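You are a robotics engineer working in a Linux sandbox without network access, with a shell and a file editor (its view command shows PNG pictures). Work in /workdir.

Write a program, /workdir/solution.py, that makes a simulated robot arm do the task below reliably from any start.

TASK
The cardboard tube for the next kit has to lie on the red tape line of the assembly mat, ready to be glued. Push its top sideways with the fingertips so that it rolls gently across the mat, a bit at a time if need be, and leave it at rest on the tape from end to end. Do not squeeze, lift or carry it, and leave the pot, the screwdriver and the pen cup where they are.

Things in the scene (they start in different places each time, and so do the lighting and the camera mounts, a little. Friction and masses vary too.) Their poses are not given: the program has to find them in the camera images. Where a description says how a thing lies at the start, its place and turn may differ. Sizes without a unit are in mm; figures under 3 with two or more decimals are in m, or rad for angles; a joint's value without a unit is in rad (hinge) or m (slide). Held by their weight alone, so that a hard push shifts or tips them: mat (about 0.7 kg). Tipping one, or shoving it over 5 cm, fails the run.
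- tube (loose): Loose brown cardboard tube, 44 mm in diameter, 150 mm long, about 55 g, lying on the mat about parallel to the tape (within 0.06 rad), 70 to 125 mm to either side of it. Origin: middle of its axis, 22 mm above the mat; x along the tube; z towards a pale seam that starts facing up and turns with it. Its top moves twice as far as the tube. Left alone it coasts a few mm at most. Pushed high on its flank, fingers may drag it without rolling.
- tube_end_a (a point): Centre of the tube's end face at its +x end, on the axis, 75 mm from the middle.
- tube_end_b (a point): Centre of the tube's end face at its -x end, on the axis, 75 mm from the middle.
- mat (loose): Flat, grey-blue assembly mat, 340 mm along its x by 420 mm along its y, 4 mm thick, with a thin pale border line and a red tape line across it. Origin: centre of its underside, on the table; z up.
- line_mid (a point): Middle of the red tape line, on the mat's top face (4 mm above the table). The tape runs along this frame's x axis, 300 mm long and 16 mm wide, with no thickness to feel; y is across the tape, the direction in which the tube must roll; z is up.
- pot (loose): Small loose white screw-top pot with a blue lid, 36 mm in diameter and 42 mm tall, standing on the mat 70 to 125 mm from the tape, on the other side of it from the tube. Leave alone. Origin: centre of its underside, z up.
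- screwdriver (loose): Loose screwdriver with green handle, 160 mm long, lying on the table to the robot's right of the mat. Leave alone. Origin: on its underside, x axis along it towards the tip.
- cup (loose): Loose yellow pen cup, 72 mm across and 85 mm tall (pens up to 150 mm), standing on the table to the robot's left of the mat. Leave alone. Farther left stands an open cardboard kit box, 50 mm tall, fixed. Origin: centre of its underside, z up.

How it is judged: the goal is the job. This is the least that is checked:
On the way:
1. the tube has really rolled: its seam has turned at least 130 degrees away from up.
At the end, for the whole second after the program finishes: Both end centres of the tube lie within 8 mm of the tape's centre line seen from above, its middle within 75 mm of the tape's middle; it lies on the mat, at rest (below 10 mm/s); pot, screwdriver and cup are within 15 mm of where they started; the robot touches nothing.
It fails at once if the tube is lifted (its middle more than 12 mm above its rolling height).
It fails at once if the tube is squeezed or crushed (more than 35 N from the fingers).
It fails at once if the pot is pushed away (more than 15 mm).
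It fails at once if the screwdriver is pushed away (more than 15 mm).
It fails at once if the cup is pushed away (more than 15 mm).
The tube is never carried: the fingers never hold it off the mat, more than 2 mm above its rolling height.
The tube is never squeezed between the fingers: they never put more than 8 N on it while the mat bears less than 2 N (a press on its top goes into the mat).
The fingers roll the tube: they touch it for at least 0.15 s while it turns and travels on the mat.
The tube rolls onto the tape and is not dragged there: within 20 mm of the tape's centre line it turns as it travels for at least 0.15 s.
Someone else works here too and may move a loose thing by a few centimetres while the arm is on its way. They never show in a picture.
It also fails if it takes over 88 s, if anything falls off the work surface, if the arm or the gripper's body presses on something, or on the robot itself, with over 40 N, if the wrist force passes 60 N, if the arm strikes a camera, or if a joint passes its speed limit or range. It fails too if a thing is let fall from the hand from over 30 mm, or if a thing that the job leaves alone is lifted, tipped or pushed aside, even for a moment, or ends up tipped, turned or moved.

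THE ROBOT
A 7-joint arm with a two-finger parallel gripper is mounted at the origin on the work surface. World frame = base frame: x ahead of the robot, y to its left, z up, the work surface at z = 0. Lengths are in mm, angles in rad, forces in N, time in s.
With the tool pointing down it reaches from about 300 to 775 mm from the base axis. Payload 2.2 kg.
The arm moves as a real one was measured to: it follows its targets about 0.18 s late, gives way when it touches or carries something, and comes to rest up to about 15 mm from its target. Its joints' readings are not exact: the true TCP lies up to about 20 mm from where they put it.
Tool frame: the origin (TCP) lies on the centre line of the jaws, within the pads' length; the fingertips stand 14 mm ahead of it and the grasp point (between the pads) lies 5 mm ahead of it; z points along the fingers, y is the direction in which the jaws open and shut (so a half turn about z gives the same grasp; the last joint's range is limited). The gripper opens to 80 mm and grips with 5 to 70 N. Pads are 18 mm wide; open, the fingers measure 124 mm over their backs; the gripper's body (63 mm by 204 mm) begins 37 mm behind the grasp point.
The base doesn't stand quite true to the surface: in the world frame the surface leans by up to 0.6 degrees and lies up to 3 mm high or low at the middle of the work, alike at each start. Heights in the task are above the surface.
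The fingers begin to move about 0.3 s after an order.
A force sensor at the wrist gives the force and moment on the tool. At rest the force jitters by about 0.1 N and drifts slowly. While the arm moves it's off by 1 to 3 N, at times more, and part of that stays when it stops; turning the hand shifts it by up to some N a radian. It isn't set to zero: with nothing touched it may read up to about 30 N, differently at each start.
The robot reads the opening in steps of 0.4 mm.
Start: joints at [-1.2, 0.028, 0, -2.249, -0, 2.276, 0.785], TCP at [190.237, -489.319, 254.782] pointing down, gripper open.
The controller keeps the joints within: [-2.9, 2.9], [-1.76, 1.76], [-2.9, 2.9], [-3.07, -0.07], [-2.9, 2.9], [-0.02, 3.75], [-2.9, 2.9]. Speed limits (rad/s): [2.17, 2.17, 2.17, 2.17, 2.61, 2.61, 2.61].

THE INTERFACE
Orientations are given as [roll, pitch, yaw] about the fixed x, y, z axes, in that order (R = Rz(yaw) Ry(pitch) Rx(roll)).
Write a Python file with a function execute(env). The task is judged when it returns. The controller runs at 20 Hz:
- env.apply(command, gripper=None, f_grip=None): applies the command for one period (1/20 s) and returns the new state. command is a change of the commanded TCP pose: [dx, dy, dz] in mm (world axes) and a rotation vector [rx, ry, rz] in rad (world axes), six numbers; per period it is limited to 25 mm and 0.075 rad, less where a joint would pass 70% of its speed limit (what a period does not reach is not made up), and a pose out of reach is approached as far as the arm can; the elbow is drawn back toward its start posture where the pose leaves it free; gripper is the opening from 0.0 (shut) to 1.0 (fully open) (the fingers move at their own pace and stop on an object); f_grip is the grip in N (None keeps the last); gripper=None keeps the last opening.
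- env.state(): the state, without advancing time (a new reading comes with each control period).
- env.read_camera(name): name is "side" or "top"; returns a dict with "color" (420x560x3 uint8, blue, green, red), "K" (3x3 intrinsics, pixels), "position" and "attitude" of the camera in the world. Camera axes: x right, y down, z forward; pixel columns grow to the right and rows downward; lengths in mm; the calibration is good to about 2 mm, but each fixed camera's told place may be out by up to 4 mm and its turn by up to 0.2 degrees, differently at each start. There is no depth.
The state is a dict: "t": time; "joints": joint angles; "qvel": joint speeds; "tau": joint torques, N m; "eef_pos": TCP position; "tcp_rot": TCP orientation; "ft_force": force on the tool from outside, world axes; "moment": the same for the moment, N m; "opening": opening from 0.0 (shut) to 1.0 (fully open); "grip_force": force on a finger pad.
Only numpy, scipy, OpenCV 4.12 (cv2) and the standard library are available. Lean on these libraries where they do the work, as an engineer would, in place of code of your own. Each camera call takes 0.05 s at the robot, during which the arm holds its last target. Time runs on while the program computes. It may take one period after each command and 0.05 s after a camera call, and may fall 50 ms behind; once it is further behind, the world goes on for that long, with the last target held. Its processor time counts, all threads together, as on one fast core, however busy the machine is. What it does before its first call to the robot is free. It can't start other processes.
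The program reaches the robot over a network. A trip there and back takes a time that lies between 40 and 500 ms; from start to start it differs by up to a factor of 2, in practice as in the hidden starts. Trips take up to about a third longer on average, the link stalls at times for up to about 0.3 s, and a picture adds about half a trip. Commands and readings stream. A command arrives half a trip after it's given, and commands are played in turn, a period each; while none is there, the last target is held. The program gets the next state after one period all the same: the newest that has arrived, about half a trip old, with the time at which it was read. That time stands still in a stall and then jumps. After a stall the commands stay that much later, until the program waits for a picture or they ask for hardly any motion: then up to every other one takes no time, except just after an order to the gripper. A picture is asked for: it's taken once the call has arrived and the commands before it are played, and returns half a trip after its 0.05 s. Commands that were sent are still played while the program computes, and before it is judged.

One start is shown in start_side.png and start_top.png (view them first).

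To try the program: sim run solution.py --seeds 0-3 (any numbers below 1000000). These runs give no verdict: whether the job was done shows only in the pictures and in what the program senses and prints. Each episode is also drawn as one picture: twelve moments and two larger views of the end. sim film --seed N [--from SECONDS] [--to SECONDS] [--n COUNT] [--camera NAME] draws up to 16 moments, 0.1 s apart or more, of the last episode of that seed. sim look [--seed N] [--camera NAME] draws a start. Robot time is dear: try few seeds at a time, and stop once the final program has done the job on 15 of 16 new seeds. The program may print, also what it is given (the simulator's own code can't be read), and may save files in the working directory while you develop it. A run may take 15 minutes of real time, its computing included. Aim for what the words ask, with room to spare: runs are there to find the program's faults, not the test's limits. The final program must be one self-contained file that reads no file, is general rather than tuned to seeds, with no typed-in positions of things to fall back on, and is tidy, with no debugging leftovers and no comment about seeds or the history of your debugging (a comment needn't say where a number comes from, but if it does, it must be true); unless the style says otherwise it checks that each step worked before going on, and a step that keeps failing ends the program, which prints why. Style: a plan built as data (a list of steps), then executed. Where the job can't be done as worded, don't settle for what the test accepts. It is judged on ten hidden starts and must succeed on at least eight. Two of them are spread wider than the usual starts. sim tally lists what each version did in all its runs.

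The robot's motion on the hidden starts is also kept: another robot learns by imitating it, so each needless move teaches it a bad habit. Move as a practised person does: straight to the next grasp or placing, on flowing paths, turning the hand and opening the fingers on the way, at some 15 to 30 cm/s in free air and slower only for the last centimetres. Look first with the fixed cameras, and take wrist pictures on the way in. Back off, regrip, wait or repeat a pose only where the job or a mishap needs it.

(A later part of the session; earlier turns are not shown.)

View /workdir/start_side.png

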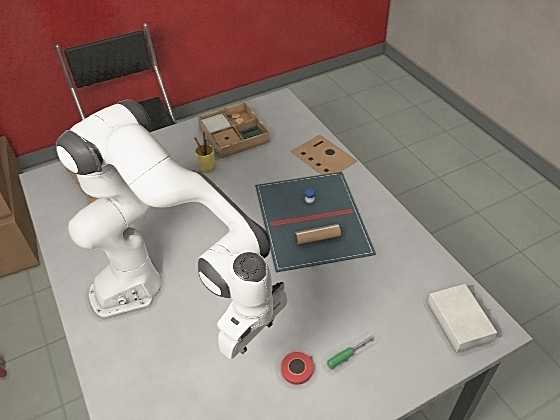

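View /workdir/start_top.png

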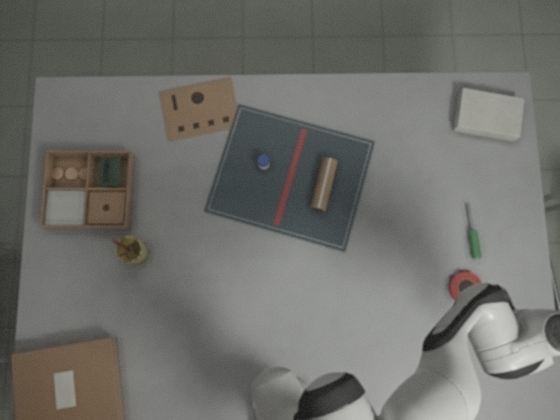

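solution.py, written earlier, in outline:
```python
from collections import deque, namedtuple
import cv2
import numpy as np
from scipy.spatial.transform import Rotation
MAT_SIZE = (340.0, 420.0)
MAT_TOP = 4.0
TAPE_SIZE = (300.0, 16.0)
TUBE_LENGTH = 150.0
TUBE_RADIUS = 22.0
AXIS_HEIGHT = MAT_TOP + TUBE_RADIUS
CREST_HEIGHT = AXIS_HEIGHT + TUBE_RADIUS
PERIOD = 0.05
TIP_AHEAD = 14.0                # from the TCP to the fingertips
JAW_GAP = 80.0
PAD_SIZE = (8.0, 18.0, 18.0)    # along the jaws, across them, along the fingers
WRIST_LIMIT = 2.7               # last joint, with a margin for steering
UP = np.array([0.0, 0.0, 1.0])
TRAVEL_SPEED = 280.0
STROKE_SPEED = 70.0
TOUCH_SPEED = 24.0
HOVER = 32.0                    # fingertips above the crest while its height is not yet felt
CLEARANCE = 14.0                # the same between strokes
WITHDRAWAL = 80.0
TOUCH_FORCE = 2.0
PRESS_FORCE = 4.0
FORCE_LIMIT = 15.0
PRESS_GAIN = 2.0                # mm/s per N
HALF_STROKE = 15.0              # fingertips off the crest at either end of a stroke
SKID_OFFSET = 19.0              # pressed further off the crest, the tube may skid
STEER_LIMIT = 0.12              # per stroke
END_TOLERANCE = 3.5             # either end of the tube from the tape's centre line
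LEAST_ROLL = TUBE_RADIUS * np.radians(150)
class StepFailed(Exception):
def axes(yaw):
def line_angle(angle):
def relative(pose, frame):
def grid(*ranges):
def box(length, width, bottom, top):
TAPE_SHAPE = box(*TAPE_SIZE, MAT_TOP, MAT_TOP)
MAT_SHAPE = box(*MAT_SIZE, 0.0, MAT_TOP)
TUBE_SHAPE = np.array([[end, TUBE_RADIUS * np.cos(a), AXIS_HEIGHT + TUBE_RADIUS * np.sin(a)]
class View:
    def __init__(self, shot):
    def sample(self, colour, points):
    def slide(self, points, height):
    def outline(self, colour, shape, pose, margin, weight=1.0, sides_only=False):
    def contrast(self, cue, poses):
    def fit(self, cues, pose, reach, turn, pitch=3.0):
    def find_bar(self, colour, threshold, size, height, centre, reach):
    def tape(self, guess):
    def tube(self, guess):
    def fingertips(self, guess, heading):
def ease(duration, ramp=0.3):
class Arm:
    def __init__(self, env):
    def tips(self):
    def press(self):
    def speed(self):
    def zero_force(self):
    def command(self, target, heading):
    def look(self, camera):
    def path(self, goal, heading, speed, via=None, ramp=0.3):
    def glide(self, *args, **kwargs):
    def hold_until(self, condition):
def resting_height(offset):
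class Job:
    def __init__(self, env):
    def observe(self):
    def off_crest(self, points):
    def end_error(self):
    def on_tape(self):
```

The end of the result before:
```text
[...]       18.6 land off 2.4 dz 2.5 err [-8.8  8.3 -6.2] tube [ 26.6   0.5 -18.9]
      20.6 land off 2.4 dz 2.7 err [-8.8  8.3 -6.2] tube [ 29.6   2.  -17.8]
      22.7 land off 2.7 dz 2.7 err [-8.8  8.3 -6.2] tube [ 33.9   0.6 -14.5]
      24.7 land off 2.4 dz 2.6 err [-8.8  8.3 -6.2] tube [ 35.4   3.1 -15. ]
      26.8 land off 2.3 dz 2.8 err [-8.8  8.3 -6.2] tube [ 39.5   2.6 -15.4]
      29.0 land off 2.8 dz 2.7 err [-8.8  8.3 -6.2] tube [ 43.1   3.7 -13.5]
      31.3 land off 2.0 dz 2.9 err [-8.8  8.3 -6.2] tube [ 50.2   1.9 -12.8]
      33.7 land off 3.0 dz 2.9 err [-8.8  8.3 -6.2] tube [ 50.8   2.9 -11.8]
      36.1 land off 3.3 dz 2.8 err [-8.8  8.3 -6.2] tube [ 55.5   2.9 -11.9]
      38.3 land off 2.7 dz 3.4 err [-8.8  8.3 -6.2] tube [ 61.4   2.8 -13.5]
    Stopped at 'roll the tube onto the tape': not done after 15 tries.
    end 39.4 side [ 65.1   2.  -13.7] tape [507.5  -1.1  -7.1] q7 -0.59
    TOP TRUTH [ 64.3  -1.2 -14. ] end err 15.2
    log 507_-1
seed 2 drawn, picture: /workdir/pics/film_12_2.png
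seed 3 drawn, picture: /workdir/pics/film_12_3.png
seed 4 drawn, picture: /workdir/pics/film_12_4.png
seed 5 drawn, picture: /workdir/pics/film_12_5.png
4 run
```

```bash
cd /workdir/dev; cat > l.py <<'E'
import sys,pickle;sys.path.insert(0,'..')
from solution import *
np.set_printoptions(precision=1,suppress=True,linewidth=200,formatter={'float':'{:6.1f}'.format})
log,pics=pickle.load(open(f'r_{sys.argv[1]}.pkl','rb'));tp=pics[-1]['tape']
A=np.eye(3);A[:2,:2]=axes(tp[2]);o=np.r_[tp[:2],48]-log[-1]['err'];last=''
for i,l in enumerate(log):
    if l['tag']=='touch_down' and last!='touch_down': f0=np.mean([k['ft_force'] for k in log[i:i+6]],0);m0=np.mean([k['moment'] for k in log[i:i+6]],0)
    last=l['tag']
    if float(sys.argv[2])<l['t']<float(sys.argv[3]) and i%2==0:
        R=A@Rotation.from_euler('xyz',l['tcp_rot']).as_matrix()
        print('%5.2f %.5s'%(l['t'],l['tag']),A@(l['cmd']-o),A@(l['eef_pos']-14*UP-o),A@(l['ft_force']-f0),A@(l['moment']-m0)*1000,R[:2,2]*57.3,'%.1f %.1f'%(75*line_angle(l['hd']-tp[2]),75*line_angle(l['tcp_rot'][2]+np.pi/2-tp[2])))
E
python3 l.py 507_-1 5 14.5; echo; python3 l.py 546_-67 10.5 18; sim film --seed 5 --from 11.5 --to 14.2 --n 12 --camera side
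```

```text
 5.01 touch [ -16.8  101.2    1.8] [ -23.6   99.4   10.7] [  -0.1    0.3   -0.2] [  16.3  -17.5  -17.4] [   0.0   -0.7] -3.1 -4.3
 5.10 touch [ -16.8  101.2   -0.6] [ -23.5   99.6    8.7] [   0.3    0.9   -0.2] [  20.2  -30.5   -0.0] [   0.0   -0.7] -3.1 -4.3
 5.22 touch [ -16.8  101.2   -3.0] [ -23.5   99.7    6.3] [   0.3   -0.2    0.4] [  14.2   -9.5   -2.1] [   0.0   -0.6] -3.1 -4.3
 5.32 touch [ -16.8  101.2   -5.4] [ -23.5   99.7    4.2] [   0.5    0.0   -0.2] [   8.7  -46.6   11.0] [   0.0   -0.6] -3.1 -4.3
 5.42 touch [ -16.8  101.2   -7.8] [ -23.6   99.7    2.0] [   0.7    0.1   -0.5] [  19.5  -59.3    0.4] [   0.0   -0.6] -3.1 -4.3
 5.51 touch [ -16.8  101.2  -10.2] [ -23.1  100.0    0.5] [  -0.6   -0.2    3.3] [  -6.2  -25.9   22.4] [   0.1   -0.6] -3.1 -4.2
 5.61 touch [ -16.8  101.2  -12.6] [ -22.5  100.6    0.4] [  -0.4   -0.2    3.1] [   0.1   -1.8   18.7] [   0.3   -0.5] -3.1 -4.2
 5.97 sweep [ -16.9  100.7  -12.3] [ -21.4  102.4   -0.2] [  -1.0    0.5    5.5] [  60.4   35.7   -6.3] [   0.7   -0.5] -3.0 -4.1
 6.06 sweep [ -16.9   97.2  -11.9] [ -21.4  102.5   -0.2] [  -0.9    0.6    5.6] [  58.0   20.1   -0.9] [   0.7   -0.5] -2.8 -4.1
 6.18 sweep [ -17.1   90.8  -11.5] [ -21.1  102.1   -0.2] [  -0.9    0.4    5.6] [  96.3    6.0    0.6] [   0.7   -0.5] -2.3 -4.1
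 6.28 sweep [ -17.2   83.8  -11.1] [ -20.5  100.8   -0.3] [  -1.6    1.1    6.1] [ 143.1   -0.2    5.1] [   0.7   -0.4] -1.8 -3.9
 6.38 sweep [ -17.4   76.9  -10.6] [ -19.2   97.6   -0.3] [  -1.4    1.6    7.3] [ 169.3  -26.9   -2.6] [   0.8   -0.4] -1.3 -3.5
 6.47 sweep [ -17.5   69.9   -9.8] [ -17.5   93.4   -0.3] [  -0.8    0.7    8.3] [ 150.4  -94.5    4.3] [   0.9   -0.4] -0.8 -3.2
 6.56 sweep [ -17.7   63.0   -8.9] [ -15.8   89.3   -0.2] [  -1.0    0.3    8.7] [ 142.4  -87.8  -15.0] [   1.1   -0.4] -0.3 -2.8
 6.67 sweep [ -17.8   56.1   -7.8] [ -13.6   82.4    0.1] [  -0.5    0.9    9.3] [  91.4 -105.7   -6.6] [   1.1   -0.5] 0.2 -2.2
 6.78 sweep [ -18.0   51.0   -6.9] [ -11.6   74.8    0.1] [  -1.9    0.1    8.0] [  85.6  -69.0   -5.2] [   1.1   -0.5] 0.6 -1.7
 6.88 sweep [ -18.0   49.2   -6.1] [  -9.8   68.2    0.4] [  -1.2    1.4    7.3] [  82.4  -48.6  -11.4] [   1.1   -0.5] 0.7 -1.3
 6.98 lift_ [ -18.0   49.1   -5.5] [  -8.3   61.1    0.6] [  -1.6    0.1    7.3] [  53.8  -36.5   -7.2] [   1.1   -0.5] 0.7 -0.8
 7.08 lift_ [ -18.0   49.1   -0.6] [  -8.0   56.8    0.6] [  -1.8   -0.6    7.3] [   9.3  -26.3  -13.0] [   1.1   -0.5] 0.7 -0.6
 7.17 lift_ [ -18.0   49.1    8.9] [  -8.1   54.8    0.7] [  -1.2   -0.4    6.2] [ -10.9 -125.9  -18.0] [   1.0   -0.5] 0.7 -0.5
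 7.28 lift_ [ -18.0   49.1   13.8] [  -8.1   54.4    1.0] [   0.3   -0.6    1.6] [ -19.7 -161.7  -14.3] [   1.0   -0.4] 0.7 -0.4
 7.38 lift_ [ -18.0   49.1   14.0] [  -8.7   54.2    1.5] [   0.5   -0.2   -0.8] [  -3.1  -26.0   -4.1] [   0.9   -0.3] 0.7 -0.4
 7.71 touch [ -17.8   49.4   14.0] [  -9.7   53.1    8.5] [   0.1   -0.1    0.2] [   1.2    0.6    7.5] [   0.7   -0.3] 0.7 -0.4
 7.82 touch [ -13.4   57.1   13.6] [ -10.0   53.1    8.8] [  -0.2    0.2   -0.1] [  23.6    4.9   -5.9] [   0.7   -0.3] 0.2 -0.4
 7.92 touch [  -7.1   68.1   11.0] [ -10.2   53.1    8.7] [   0.2   -0.1    0.0] [ -18.2   -4.5   -0.8] [   0.6   -0.3] -0.9 -0.4
 8.01 touch [  -3.9   73.7    5.8] [ -10.6   54.9    8.7] [   0.6   -0.0   -0.0] [ -44.8  -13.8    4.9] [   0.6   -0.2] -1.9 -0.3
 8.10 touch [  -3.4   74.5    2.2] [ -10.8   60.0    9.3] [  -0.3    0.1    0.1] [  -2.5   33.2   -5.9] [   0.7   -0.1] -2.5 -0.0
 8.10 touch [  -3.4   74.5    0.8] [ -10.8   60.0    9.3] [  -0.3    0.1    0.1] [  -2.5   33.2   -5.9] [   0.7   -0.1] -2.5 -0.0
 8.31 touch [  -3.4   74.5   -1.6] [  -9.7   72.6    8.8] [   0.3    1.1    0.4] [  66.7   -8.3    1.7] [   0.8    0.1] -2.5 -0.4
 8.41 touch [  -3.4   74.5   -4.0] [  -9.6   74.1    6.5] [   0.5    0.9   -0.4] [  52.4  -27.7    7.2] [   0.6    0.0] -2.5 -0.6
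 8.51 touch [  -3.4   74.5   -6.4] [  -9.3   73.5    4.4] [   0.1    0.5    0.3] [  12.9  -15.7    2.5] [   0.5   -0.1] -2.5 -0.8
 8.62 touch [  -3.4   74.5   -8.8] [  -9.3   72.3    2.1] [  -0.0    0.9    0.4] [   3.4   -0.1    5.3] [   0.3   -0.1] -2.5 -1.0
 8.71 touch [  -3.4   74.5  -11.2] [  -9.2   71.9    0.5] [  -0.4    0.3    4.3] [  43.2   61.6   17.5] [   0.2   -0.2] -2.5 -1.1
 8.82 touch [  -3.4   74.5  -13.6] [  -8.6   72.5    0.4] [  -0.7    0.5    3.4] [  46.6   42.9   12.5] [   0.2   -0.2] -2.5 -1.1
 8.92 sweep [  -3.4   73.9  -13.7] [  -8.5   73.2    0.1] [  -0.7    0.7    4.3] [  78.2   28.0   17.2] [   0.2   -0.2] -2.5 -1.1
 9.00 sweep [  -3.5   70.5  -13.7] [  -8.2   73.8   -0.2] [  -1.0    0.7    5.3] [ 123.2   16.8   29.6] [   0.3   -0.2] -2.3 -1.0
 9.12 sweep [  -3.6   64.3  -13.4] [  -7.6   74.8   -0.7] [  -0.9    1.8    6.2] [ 199.3  -30.1   15.2] [   0.5   -0.1] -2.0 -1.0
 9.22 sweep [  -3.7   57.6  -13.0] [  -7.3   74.9   -1.0] [  -0.7    1.8    6.1] [ 211.9  -28.4   33.5] [   0.6   -0.1] -1.7 -1.1
 9.28 sweep [  -3.8   50.8  -12.6] [  -7.0   74.2   -1.0] [  -0.9    1.6    6.1] [ 231.0  -27.9   34.2] [   0.6   -0.1] -1.3 -1.2
 9.28 sweep [  -3.9   44.0  -12.1] [  -7.0   74.2   -1.0] [  -0.9    1.6    6.1] [ 231.0  -27.9   34.2] [   0.6   -0.1] -1.0 -1.2
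 9.51 sweep [  -4.0   37.3  -11.7] [  -4.8   66.0   -1.1] [  -0.6    1.1    6.6] [ 206.1  -29.7    6.5] [   0.7   -0.4] -0.7 -2.1
 9.61 sweep [  -4.1   30.5  -11.3] [  -3.6   61.3   -1.2] [  -0.3    1.5    8.1] [ 233.8    0.7   -5.1] [   0.7   -0.5] -0.3 -2.2
 9.71 sweep [  -4.2   24.3  -10.5] [  -2.4   56.0   -1.1] [   0.2    2.1    7.8] [ 266.2    2.1   -8.2] [   0.8   -0.5] -0.0 -2.1
 9.82 sweep [  -4.2   20.9   -9.8] [  -1.0   49.4   -1.2] [  -1.2    1.8    7.9] [ 284.5   27.7  -22.5] [   0.8   -0.6] 0.2 -1.9
 9.91 sweep [  -4.3   20.4   -9.0] [   0.3   43.4   -1.1] [  -0.9    2.3    8.3] [ 265.7   24.6   -1.2] [   0.8   -0.6] 0.2 -1.6
10.00 lift_ [  -4.3   20.4   -7.4] [   1.5   37.3   -1.1] [  -1.0    1.8    9.2] [ 285.5   14.7   -6.8] [   0.8   -0.6] 0.2 -1.3
10.12 lift_ [  -4.3   20.4    0.2] [   2.8   30.9   -0.9] [  -0.2    1.9    8.5] [ 260.6  -13.7  -11.3] [   0.8   -0.5] 0.2 -1.1
10.22 lift_ [  -4.3   20.4    9.2] [   3.3   27.9   -0.9] [  -0.2    1.5    8.2] [ 234.8  -26.7   -8.1] [   0.8   -0.5] 0.2 -0.9
10.31 lift_ [  -4.3   20.4   13.8] [   3.5   27.2   -0.8] [  -0.4    1.2    6.5] [ 165.3   -2.8   -9.9] [   0.8   -0.5] 0.2 -0.9
10.42 lift_ [  -4.3   20.4   14.0] [   3.7   27.1   -0.3] [  -0.2    1.0    2.1] [  92.8   -0.2    4.2] [   0.9   -0.5] 0.2 -0.8
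10.51 lift_ [  -4.3   20.4   14.0] [   3.7   26.6    0.7] [  -0.2    0.9   -0.2] [  77.7   -1.1  -14.8] [   0.8   -0.5] 0.2 -0.8
10.96 touch [  -4.0   20.5   14.0] [   3.7   25.0    9.0] [  -0.1    0.1    0.3] [  -4.0   10.3   -3.0] [   0.7   -0.5] 0.1 -0.8
11.07 touch [   2.8   23.2   13.2] [   3.3   25.0    8.7] [   0.1    0.1    0.1] [   2.2    1.0    0.2] [   0.6   -0.5] -1.2 -0.8
11.16 touch [  10.2   26.1    7.4] [   3.3   24.9    8.7] [   0.2    0.1   -0.0] [   0.6  -10.5   -0.8] [   0.6   -0.5] -3.8 -0.9
11.28 touch [  11.3   26.6    2.2] [   3.3   25.0    8.7] [  -0.1    0.2   -0.4] [   3.0    8.0    0.3] [   0.6   -0.4] -5.2 -1.1
11.38 touch [  11.3   26.6    0.8] [   4.0   24.8    9.0] [  -0.3    0.3   -0.5] [   7.7   -5.7    2.1] [   0.6   -0.2] -5.2 -1.8
11.47 touch [  11.3   26.6   -1.6] [   5.0   24.6    8.2] [  -0.6   -0.0    0.3] [ -16.4   -4.2  -13.6] [   0.6   -0.1] -5.2 -2.8
11.57 touch [  11.3   26.6   -4.0] [   5.2   24.6    6.3] [   0.2    0.1   -0.2] [  -1.2   -8.1    5.1] [   0.4   -0.1] -5.2 -3.3
11.67 touch [  11.3   26.6   -6.4] [   5.0   24.7    3.7] [  -0.0    0.1    0.5] [ -22.4    6.0    1.8] [   0.2   -0.1] -5.2 -3.5
11.77 touch [  11.3   26.6   -8.8] [   4.8   24.8    1.3] [  -1.8   -0.2    3.5] [  14.4   35.7   13.3] [   0.0   -0.2] -5.2 -3.6
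11.85 touch [  11.3   26.6  -11.2] [   5.5   25.3    1.2] [  -0.9   -0.1    2.5] [  24.6   33.5    0.6] [   0.1   -0.2] -5.2 -3.6
11.97 sweep [  11.3   26.5  -12.5] [   5.9   25.9    0.9] [  -1.2    0.4    4.1] [  64.6   38.4    3.6] [   0.1   -0.1] -5.2 -3.6
12.07 sweep [  11.2   24.8  -12.5] [   6.3   26.4    0.5] [  -1.1    0.7    4.7] [ 105.2   11.5   24.1] [   0.3   -0.1] -5.0 -3.5
12.16 sweep [  11.0   19.9  -12.3] [   6.8   26.9    0.2] [  -1.0    0.6    5.4] [ 129.2   -9.3   23.0] [   0.4   -0.1] -4.2 -3.5
12.28 sweep [  10.8   13.3  -12.0] [   7.1   27.0   -0.1] [  -0.9    1.1    5.3] [ 158.1  -11.8   30.8] [   0.5   -0.1] -3.2 -3.5
12.37 sweep [  10.6    6.7  -11.8] [   7.4   25.9   -0.1] [  -0.7    1.1    5.1] [ 205.2  -38.5   19.7] [   0.5   -0.1] -2.1 -3.7
12.47 sweep [  10.3    0.2  -11.5] [   8.0   22.9    0.0] [  -0.4    1.9    5.6] [ 228.0  -64.2   17.0] [   0.6   -0.2] -1.1 -3.9
12.57 sweep [  10.2   -4.7  -11.2] [   8.7   19.0    0.0] [  -1.0    1.2    5.7] [ 212.1  -29.7   30.2] [   0.6   -0.3] -0.3 -3.6
12.68 sweep [  10.1   -6.5  -10.8] [   9.7   12.7    0.1] [  -0.8    1.0    6.4] [ 214.0  -60.4   42.5] [   0.6   -0.3] -0.1 -2.9
12.78 lift_ [  10.1   -6.5  -10.4] [  10.7    6.3    0.2] [  -1.0    0.9    8.2] [ 195.3  -41.3   23.9] [   0.7   -0.3] -0.1 -2.3
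12.87 lift_ [  10.1   -6.5   -5.5] [  11.4    1.8    0.3] [  -0.8    1.2    7.6] [ 200.2  -86.7   41.4] [   0.7   -0.3] -0.1 -1.8
12.97 lift_ [  10.1   -6.5    4.2] [  11.7   -0.4    0.3] [  -1.2    0.9    7.6] [ 201.4  -74.8   29.2] [   0.8   -0.3] -0.1 -1.5
13.07 lift_ [  10.1   -6.5   12.3] [  11.9   -0.6    0.5] [  -0.9    0.7    4.9] [ 116.6   -0.9   15.7] [   0.8   -0.3] -0.1 -1.4
13.18 lift_ [  10.1   -6.5   14.0] [  12.2   -0.7    1.2] [  -0.5    0.0    0.2] [  27.8   15.3    2.2] [   0.8   -0.3] -0.1 -1.3
13.28 lift_ [  10.1   -6.5   14.0] [  11.8   -1.1    2.7] [  -0.3   -0.4   -0.9] [ -27.4   -3.2   14.3] [   0.7   -0.3] -0.1 -1.3
13.56 touch [  11.2   -6.6   13.9] [  12.6   -1.9    8.9] [  -0.2   -0.1    0.3] [  -2.8    0.8  -11.9] [   0.7   -0.4] -1.6 -1.3
13.66 touch [  15.0   -6.8   11.0] [  12.6   -1.9    9.1] [  -0.0   -0.0   -0.2] [  -6.4   15.3   -5.0] [   0.6   -0.4] -8.9 -1.3
13.75 touch [  16.6   -7.0    4.0] [  12.6   -2.5    9.1] [   0.4    0.0    0.1] [  27.9   -6.2   27.9] [   0.6   -0.4] -16.2 -1.5
13.83 touch [  16.6   -7.0    2.0] [  12.8   -4.5    9.1] [  -0.0   -0.2    0.2] [  14.3    4.0   21.5] [   0.6   -0.2] -17.7 -3.9
13.96 touch [  16.6   -7.0   -0.4] [  12.8   -8.4    8.4] [   0.2   -0.1    0.7] [ -68.8   15.0  -23.8] [   0.5   -0.1] -17.7 -10.4
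14.06 touch [  16.6   -7.0   -2.8] [  11.9   -9.3    6.5] [  -0.4   -0.6   -0.5] [ -68.7   -3.0   -3.2] [   0.3   -0.1] -17.7 -13.6
14.16 touch [  16.6   -7.0   -5.2] [  10.8   -8.8    4.2] [  -0.8   -0.1    0.2] [ -12.0   -5.3    0.3] [   0.1   -0.1] -17.7 -15.0
14.25 touch [  16.6   -7.0   -7.6] [  10.6   -8.1    2.7] [  -0.3    0.3    3.4] [ -12.4  -20.5    9.6] [   0.0   -0.1] -17.7 -15.6
14.36 sweep [  16.6   -6.9   -8.9] [  11.0   -7.7    2.7] [  -1.0    0.1    3.5] [  -0.5   22.6    4.8] [   0.1   -0.1] -17.7 -15.9
14.45 sweep [  16.7   -6.3   -9.0] [  11.3   -7.7    2.6] [  -1.3    0.2    4.6] [  -5.7   32.4    4.7] [   0.2   -0.1] -16.2 -16.0

10.57 touch [  29.8  -68.4    2.0] [  24.3  -54.0    9.1] [   0.6   -0.3    0.1] [  -3.5   -8.5  -20.9] [   0.4   -0.7] 1.1 -0.0
10.66 touch [  29.8  -68.4   -0.4] [  24.1  -61.5    8.4] [  -0.0   -0.9    0.3] [ -58.3  -32.5  -10.6] [   0.3   -0.8] 1.1 -0.2
10.77 touch [  29.8  -68.4   -2.8] [  23.1  -66.4    6.2] [   0.1   -1.4   -0.1] [ -68.0   -1.6    5.3] [   0.1   -0.8] 1.1 -0.2
10.86 touch [  29.8  -68.4   -5.2] [  22.4  -67.1    4.1] [   0.1   -0.1    0.2] [  -3.5  -16.3   -2.7] [  -0.1   -0.8] 1.1 -0.1
10.97 touch [  29.8  -68.4   -7.6] [  21.7  -67.1    1.7] [   0.6    0.4    0.6] [  35.2  -21.9    0.3] [  -0.3   -0.8] 1.1 -0.1
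11.06 touch [  29.8  -68.4  -10.0] [  21.4  -67.1   -0.3] [   0.0    0.5    0.5] [  12.6  -27.9   -2.1] [  -0.5   -0.8] 1.1 -0.1
11.16 touch [  29.8  -68.4  -12.4] [  21.8  -67.1   -1.7] [  -0.3   -0.8    2.9] [ -95.2  -12.4  -12.3] [  -0.5   -0.8] 1.1 -0.1
11.27 sweep [  29.8  -68.4  -13.7] [  22.5  -67.0   -2.0] [  -0.4   -0.7    3.4] [-112.8  -12.0  -15.2] [  -0.4   -0.8] 1.1 -0.1
11.35 sweep [  29.8  -66.6  -13.9] [  22.8  -67.0   -2.5] [  -0.8   -1.1    3.8] [-152.1  -33.8  -24.1] [  -0.3   -0.8] 1.1 -0.1
11.44 sweep [  29.8  -61.5  -14.0] [  23.3  -67.1   -3.1] [  -0.4   -0.7    4.1] [-164.6  -81.1  -32.3] [  -0.2   -0.8] 1.0 -0.1
11.57 sweep [  29.7  -54.7  -14.1] [  23.7  -67.0   -4.0] [  -0.3   -1.4    4.4] [-211.0   12.4   -0.6] [  -0.1   -0.8] 0.9 -0.1
11.67 sweep [  29.6  -47.8  -14.2] [  23.9  -66.4   -4.1] [   0.3   -1.2    3.8] [-231.4   -5.2  -10.4] [  -0.1   -0.8] 0.8 0.0
11.77 sweep [  29.6  -40.9  -14.3] [  24.0  -63.2   -4.0] [   0.4   -1.5    3.6] [-224.8  -39.5   -8.3] [  -0.1   -0.8] 0.7 0.4
11.87 sweep [  29.5  -34.1  -14.4] [  24.1  -57.3   -4.1] [  -0.1   -2.0    4.3] [-208.9  -41.1  -14.0] [  -0.1   -0.7] 0.6 1.0
11.97 sweep [  29.5  -27.2  -14.4] [  24.2  -50.1   -4.1] [   0.1   -1.2    4.9] [-177.8  -16.8   -6.8] [  -0.1   -0.6] 0.4 1.6
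12.06 sweep [  29.4  -20.3  -14.3] [  24.1  -43.3   -4.1] [  -0.3   -1.5    4.1] [-193.1  -29.9   -2.9] [  -0.1   -0.6] 0.3 1.9
12.16 sweep [  29.3  -14.0  -14.3] [  24.1  -36.3   -4.2] [  -0.3   -0.9    4.7] [-171.3  -22.4   -0.2] [  -0.0   -0.5] 0.2 2.0
12.26 sweep [  29.3  -10.6  -14.3] [  24.1  -29.4   -4.2] [   0.2   -0.4    4.0] [-180.4  -18.2   -4.6] [  -0.0   -0.5] 0.2 2.0
12.30 sweep [  29.3  -10.0  -14.4] [  24.0  -26.6   -4.2] [  -0.4   -1.6    3.5] [-187.4  -21.9   -4.6] [  -0.0   -0.5] 0.2 2.0
12.45 lift_ [  29.3  -10.0  -12.7] [  24.0  -17.5   -4.2] [   0.1   -1.2    3.9] [-170.3   -6.4   -1.5] [   0.0   -0.5] 0.2 1.9
12.57 lift_ [  29.3  -10.0   -4.9] [  23.9  -13.6   -4.2] [  -0.2   -1.0    4.1] [-154.5    8.6   -4.7] [   0.1   -0.5] 0.2 1.9
12.67 lift_ [  29.3  -10.0    4.5] [  24.0  -12.9   -4.2] [  -0.4   -0.7    4.0] [-134.5   88.8    4.1] [   0.1   -0.5] 0.2 1.8
12.75 lift_ [  29.3  -10.0   12.4] [  24.3  -12.8   -4.0] [  -0.6   -0.7    2.1] [ -83.1   62.7   -0.3] [   0.1   -0.5] 0.2 1.8
12.86 lift_ [  29.3  -10.0   14.0] [  25.2  -12.6   -3.2] [  -0.1   -0.2   -0.2] [ -17.1   -7.3   -3.9] [   0.2   -0.5] 0.2 1.7
12.97 lift_ [  29.3  -10.0   14.0] [  26.6  -12.4   -0.4] [   0.1   -0.3    0.2] [ -22.2  -18.1   -5.0] [   0.3   -0.5] 0.2 1.7
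13.05 lift_ [  29.3  -10.0   14.0] [  27.5  -12.3    3.4] [  -0.2   -0.1    0.7] [ -18.4  -15.1    0.5] [   0.3   -0.4] 0.2 1.6
13.43 touch [  29.1   -6.9   13.9] [  28.3  -11.9    9.7] [   0.1    0.2   -0.1] [  15.0    8.6   -0.5] [   0.4   -0.4] 0.8 1.6
13.54 touch [  28.4    4.0   11.0] [  28.3  -11.9    9.6] [   0.2   -0.0   -0.0] [   7.8   -1.0    1.6] [   0.4   -0.4] 4.1 1.6
13.64 touch [  28.1    8.5    4.0] [  28.2  -10.6    9.6] [  -0.4   -0.2   -0.1] [ -41.0    7.1   -2.7] [   0.4   -0.4] 7.4 1.8
13.74 touch [  28.1    8.6    2.0] [  27.6   -4.7    9.6] [  -0.1   -1.5   -0.2] [ -41.4  -24.3   -2.3] [   0.4   -0.3] 8.1 2.5
13.84 touch [  28.1    8.6   -0.4] [  26.4    4.1    8.9] [   0.8    0.3    0.6] [  70.2   -6.2    6.3] [   0.3   -0.2] 8.1 4.0
13.93 touch [  28.1    8.6   -2.8] [  24.9    9.3    6.9] [  -0.1    0.3   -0.2] [  71.8   -7.0   -0.7] [   0.1   -0.1] 8.1 5.2
14.04 touch [  28.1    8.6   -5.2] [  23.5   10.7    4.1] [   0.1    0.7    0.3] [  36.0  -11.3    3.4] [  -0.2   -0.1] 8.1 5.8
14.14 touch [  28.1    8.6   -7.6] [  22.4   10.6    1.6] [   0.3    0.1   -0.1] [  -4.1  -20.1    2.6] [  -0.4   -0.2] 8.1 6.0
14.23 touch [  28.1    8.6  -10.0] [  22.4   10.6    0.5] [  -0.7   -0.1    2.8] [  20.7   -7.4    8.1] [  -0.4   -0.2] 8.1 6.2
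14.32 sweep [  28.1    8.6  -11.4] [  22.5   10.6    0.4] [  -0.8   -0.2    2.6] [  20.9   23.6   12.4] [  -0.3   -0.1] 8.0 6.2
14.43 sweep [  28.2    7.8  -11.7] [  22.8   10.7    0.2] [  -0.8   -0.2    4.4] [  24.9   29.9   -7.4] [  -0.2   -0.1] 6.7 6.3
14.54 sweep [  28.3    5.6  -11.7] [  23.2   10.8    0.1] [  -1.3    0.0    5.0] [  33.5   45.8    6.6] [  -0.1   -0.1] 3.0 6.3
14.63 sweep [  28.4    4.1  -11.5] [  23.4   10.6    0.1] [  -1.2    0.5    5.3] [  95.7   51.8   11.9] [  -0.1   -0.1] 0.6 6.3
14.74 sweep [  28.4    3.8  -11.3] [  23.8    8.8    0.1] [  -1.5   -0.3    5.1] [  80.8   21.2   35.9] [  -0.0   -0.2] 0.2 5.6
14.84 lift_ [  28.4    3.8   -9.8] [  24.3    5.8    0.1] [  -1.1   -0.1    6.2] [  50.2   27.1   11.0] [   0.0   -0.2] 0.2 3.9
14.93 lift_ [  28.4    3.8   -2.9] [  24.8    3.8    0.2] [  -1.5   -0.6    6.1] [  12.9   15.1   10.5] [   0.1   -0.2] 0.2 2.8
15.04 lift_ [  28.4    3.8    5.6] [  25.0    2.9    0.3] [  -1.4   -0.8    6.0] [  13.8   25.1   13.6] [   0.1   -0.2] 0.2 2.2
15.12 lift_ [  28.4    3.8   12.5] [  25.2    3.0    0.4] [  -0.5   -0.5    3.0] [ -18.6    8.6    6.8] [   0.1   -0.2] 0.2 2.0
15.24 lift_ [  28.4    3.8   14.0] [  25.6    3.1    0.8] [   0.3   -0.6   -0.5] [  -2.1  -14.5    4.4] [   0.2   -0.2] 0.2 1.9
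15.33 lift_ [  28.4    3.8   14.0] [  26.1    3.1    2.2] [   0.8   -0.5   -0.9] [  -4.2   -8.7    2.2] [   0.3   -0.2] 0.2 1.8
15.62 touch [  29.8    2.1   13.8] [  27.2    3.1    8.9] [  -0.1    0.0    0.1] [  -0.6   -5.8   -2.4] [   0.4   -0.2] 0.8 1.8
15.73 touch [  34.3   -3.1    8.8] [  27.2    3.1    9.1] [   0.1    0.0   -0.2] [  -3.2    5.5    0.9] [   0.4   -0.2] 3.8 1.8
15.82 touch [  35.1   -4.0    2.3] [  27.2    2.8    9.1] [  -0.2    0.0   -0.2] [  10.6   10.1    3.8] [   0.4   -0.2] 5.7 1.7
15.93 touch [  35.1   -4.0    0.8] [  27.6    1.8    9.3] [   0.3    0.3   -0.0] [  10.1  -12.2  -15.9] [   0.4   -0.3] 5.8 2.0
15.98 touch [  35.1   -4.0   -1.6] [  27.8    1.2    9.1] [  -0.2   -0.3   -0.5] [ -10.0   -6.4    0.8] [   0.4   -0.3] 5.8 2.5
16.11 touch [  35.1   -4.0   -4.0] [  27.5    0.1    6.5] [   0.1   -0.1   -0.5] [ -10.8   -3.9   12.3] [   0.2   -0.3] 5.8 3.6
16.23 touch [  35.1   -4.0   -6.4] [  27.0   -0.4    3.2] [  -0.7   -0.3   -0.2] [ -19.9   -0.8    3.0] [  -0.1   -0.3] 5.8 4.0
16.32 touch [  35.1   -4.0   -8.8] [  26.7   -0.4    1.1] [  -0.0   -0.4   -0.3] [ -12.1   -8.5    0.6] [  -0.2   -0.4] 5.8 4.1
16.43 touch [  35.1   -4.0  -11.2] [  27.4   -0.4    0.9] [  -0.7   -0.2    2.4] [  -3.9   30.3    2.7] [  -0.2   -0.3] 5.8 4.2
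16.52 sweep [  35.1   -3.8  -11.4] [  27.6   -0.3    0.8] [  -0.7   -0.1    3.6] [   7.9   25.1   -0.5] [  -0.2   -0.3] 5.5 4.2
16.63 sweep [  35.0   -2.0  -11.3] [  27.9   -0.3    0.7] [  -0.8    0.0    4.9] [   3.8   43.3    3.3] [  -0.1   -0.3] 3.7 4.2
16.73 sweep [  34.9    0.7  -11.0] [  28.2   -0.3    0.6] [  -1.1   -0.1    4.9] [  10.7   27.8   -6.1] [  -0.1   -0.3] 1.1 4.2
16.82 sweep [  34.9    1.6  -10.7] [  28.4   -0.3    0.6] [  -1.2    0.0    5.1] [  26.7   33.4    1.9] [  -0.0   -0.3] 0.2 4.2
16.93 lift_ [  34.9    1.6  -10.3] [  28.5   -0.4    0.6] [  -1.0    0.0    5.2] [  19.1   37.3   19.6] [  -0.0   -0.3] 0.1 3.9
17.02 lift_ [  34.9    1.6   -5.4] [  28.6   -0.2    0.6] [  -0.7    0.2    4.7] [  17.4   32.6    4.1] [  -0.0   -0.2] 0.1 3.0
17.13 lift_ [  34.9    1.6    4.2] [  28.6    0.3    0.6] [  -1.4   -0.3    4.6] [ -12.7   36.4   -2.7] [  -0.0   -0.2] 0.1 2.3
17.23 lift_ [  34.9    1.6   12.3] [  28.7    0.6    0.7] [  -0.6   -0.3    2.7] [ -14.4   21.1   -4.3] [   0.0   -0.2] 0.1 2.0
17.33 lift_ [  34.9    1.6   14.0] [  29.1    0.8    1.1] [  -0.2    0.3   -0.2] [  -3.9    8.0   -3.7] [   0.1   -0.2] 0.1 1.8
17.43 lift_ [  34.9    1.6   14.0] [  30.4    0.7    2.0] [   0.2   -0.1   -0.7] [  -3.6  -24.3   -6.7] [   0.2   -0.2] 0.1 1.8
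17.76 touch [  35.6    0.4   13.8] [  33.1    0.9    8.9] [   0.3   -0.1    0.1] [  -7.1   -0.5    1.4] [   0.4   -0.2] 0.8 1.7
17.86 touch [  38.0   -3.4    8.8] [  33.1    0.9    9.0] [  -0.1   -0.1   -0.1] [   2.1   -6.1    1.3] [   0.4   -0.2] 4.1 1.7
17.96 touch [  38.4   -4.0    2.3] [  33.1    0.8    9.0] [  -0.1    0.0   -0.1] [  -1.1    3.7    2.0] [   0.4   -0.2] 6.0 1.7
picture: /workdir/dev/pics/part_0_5.png
```

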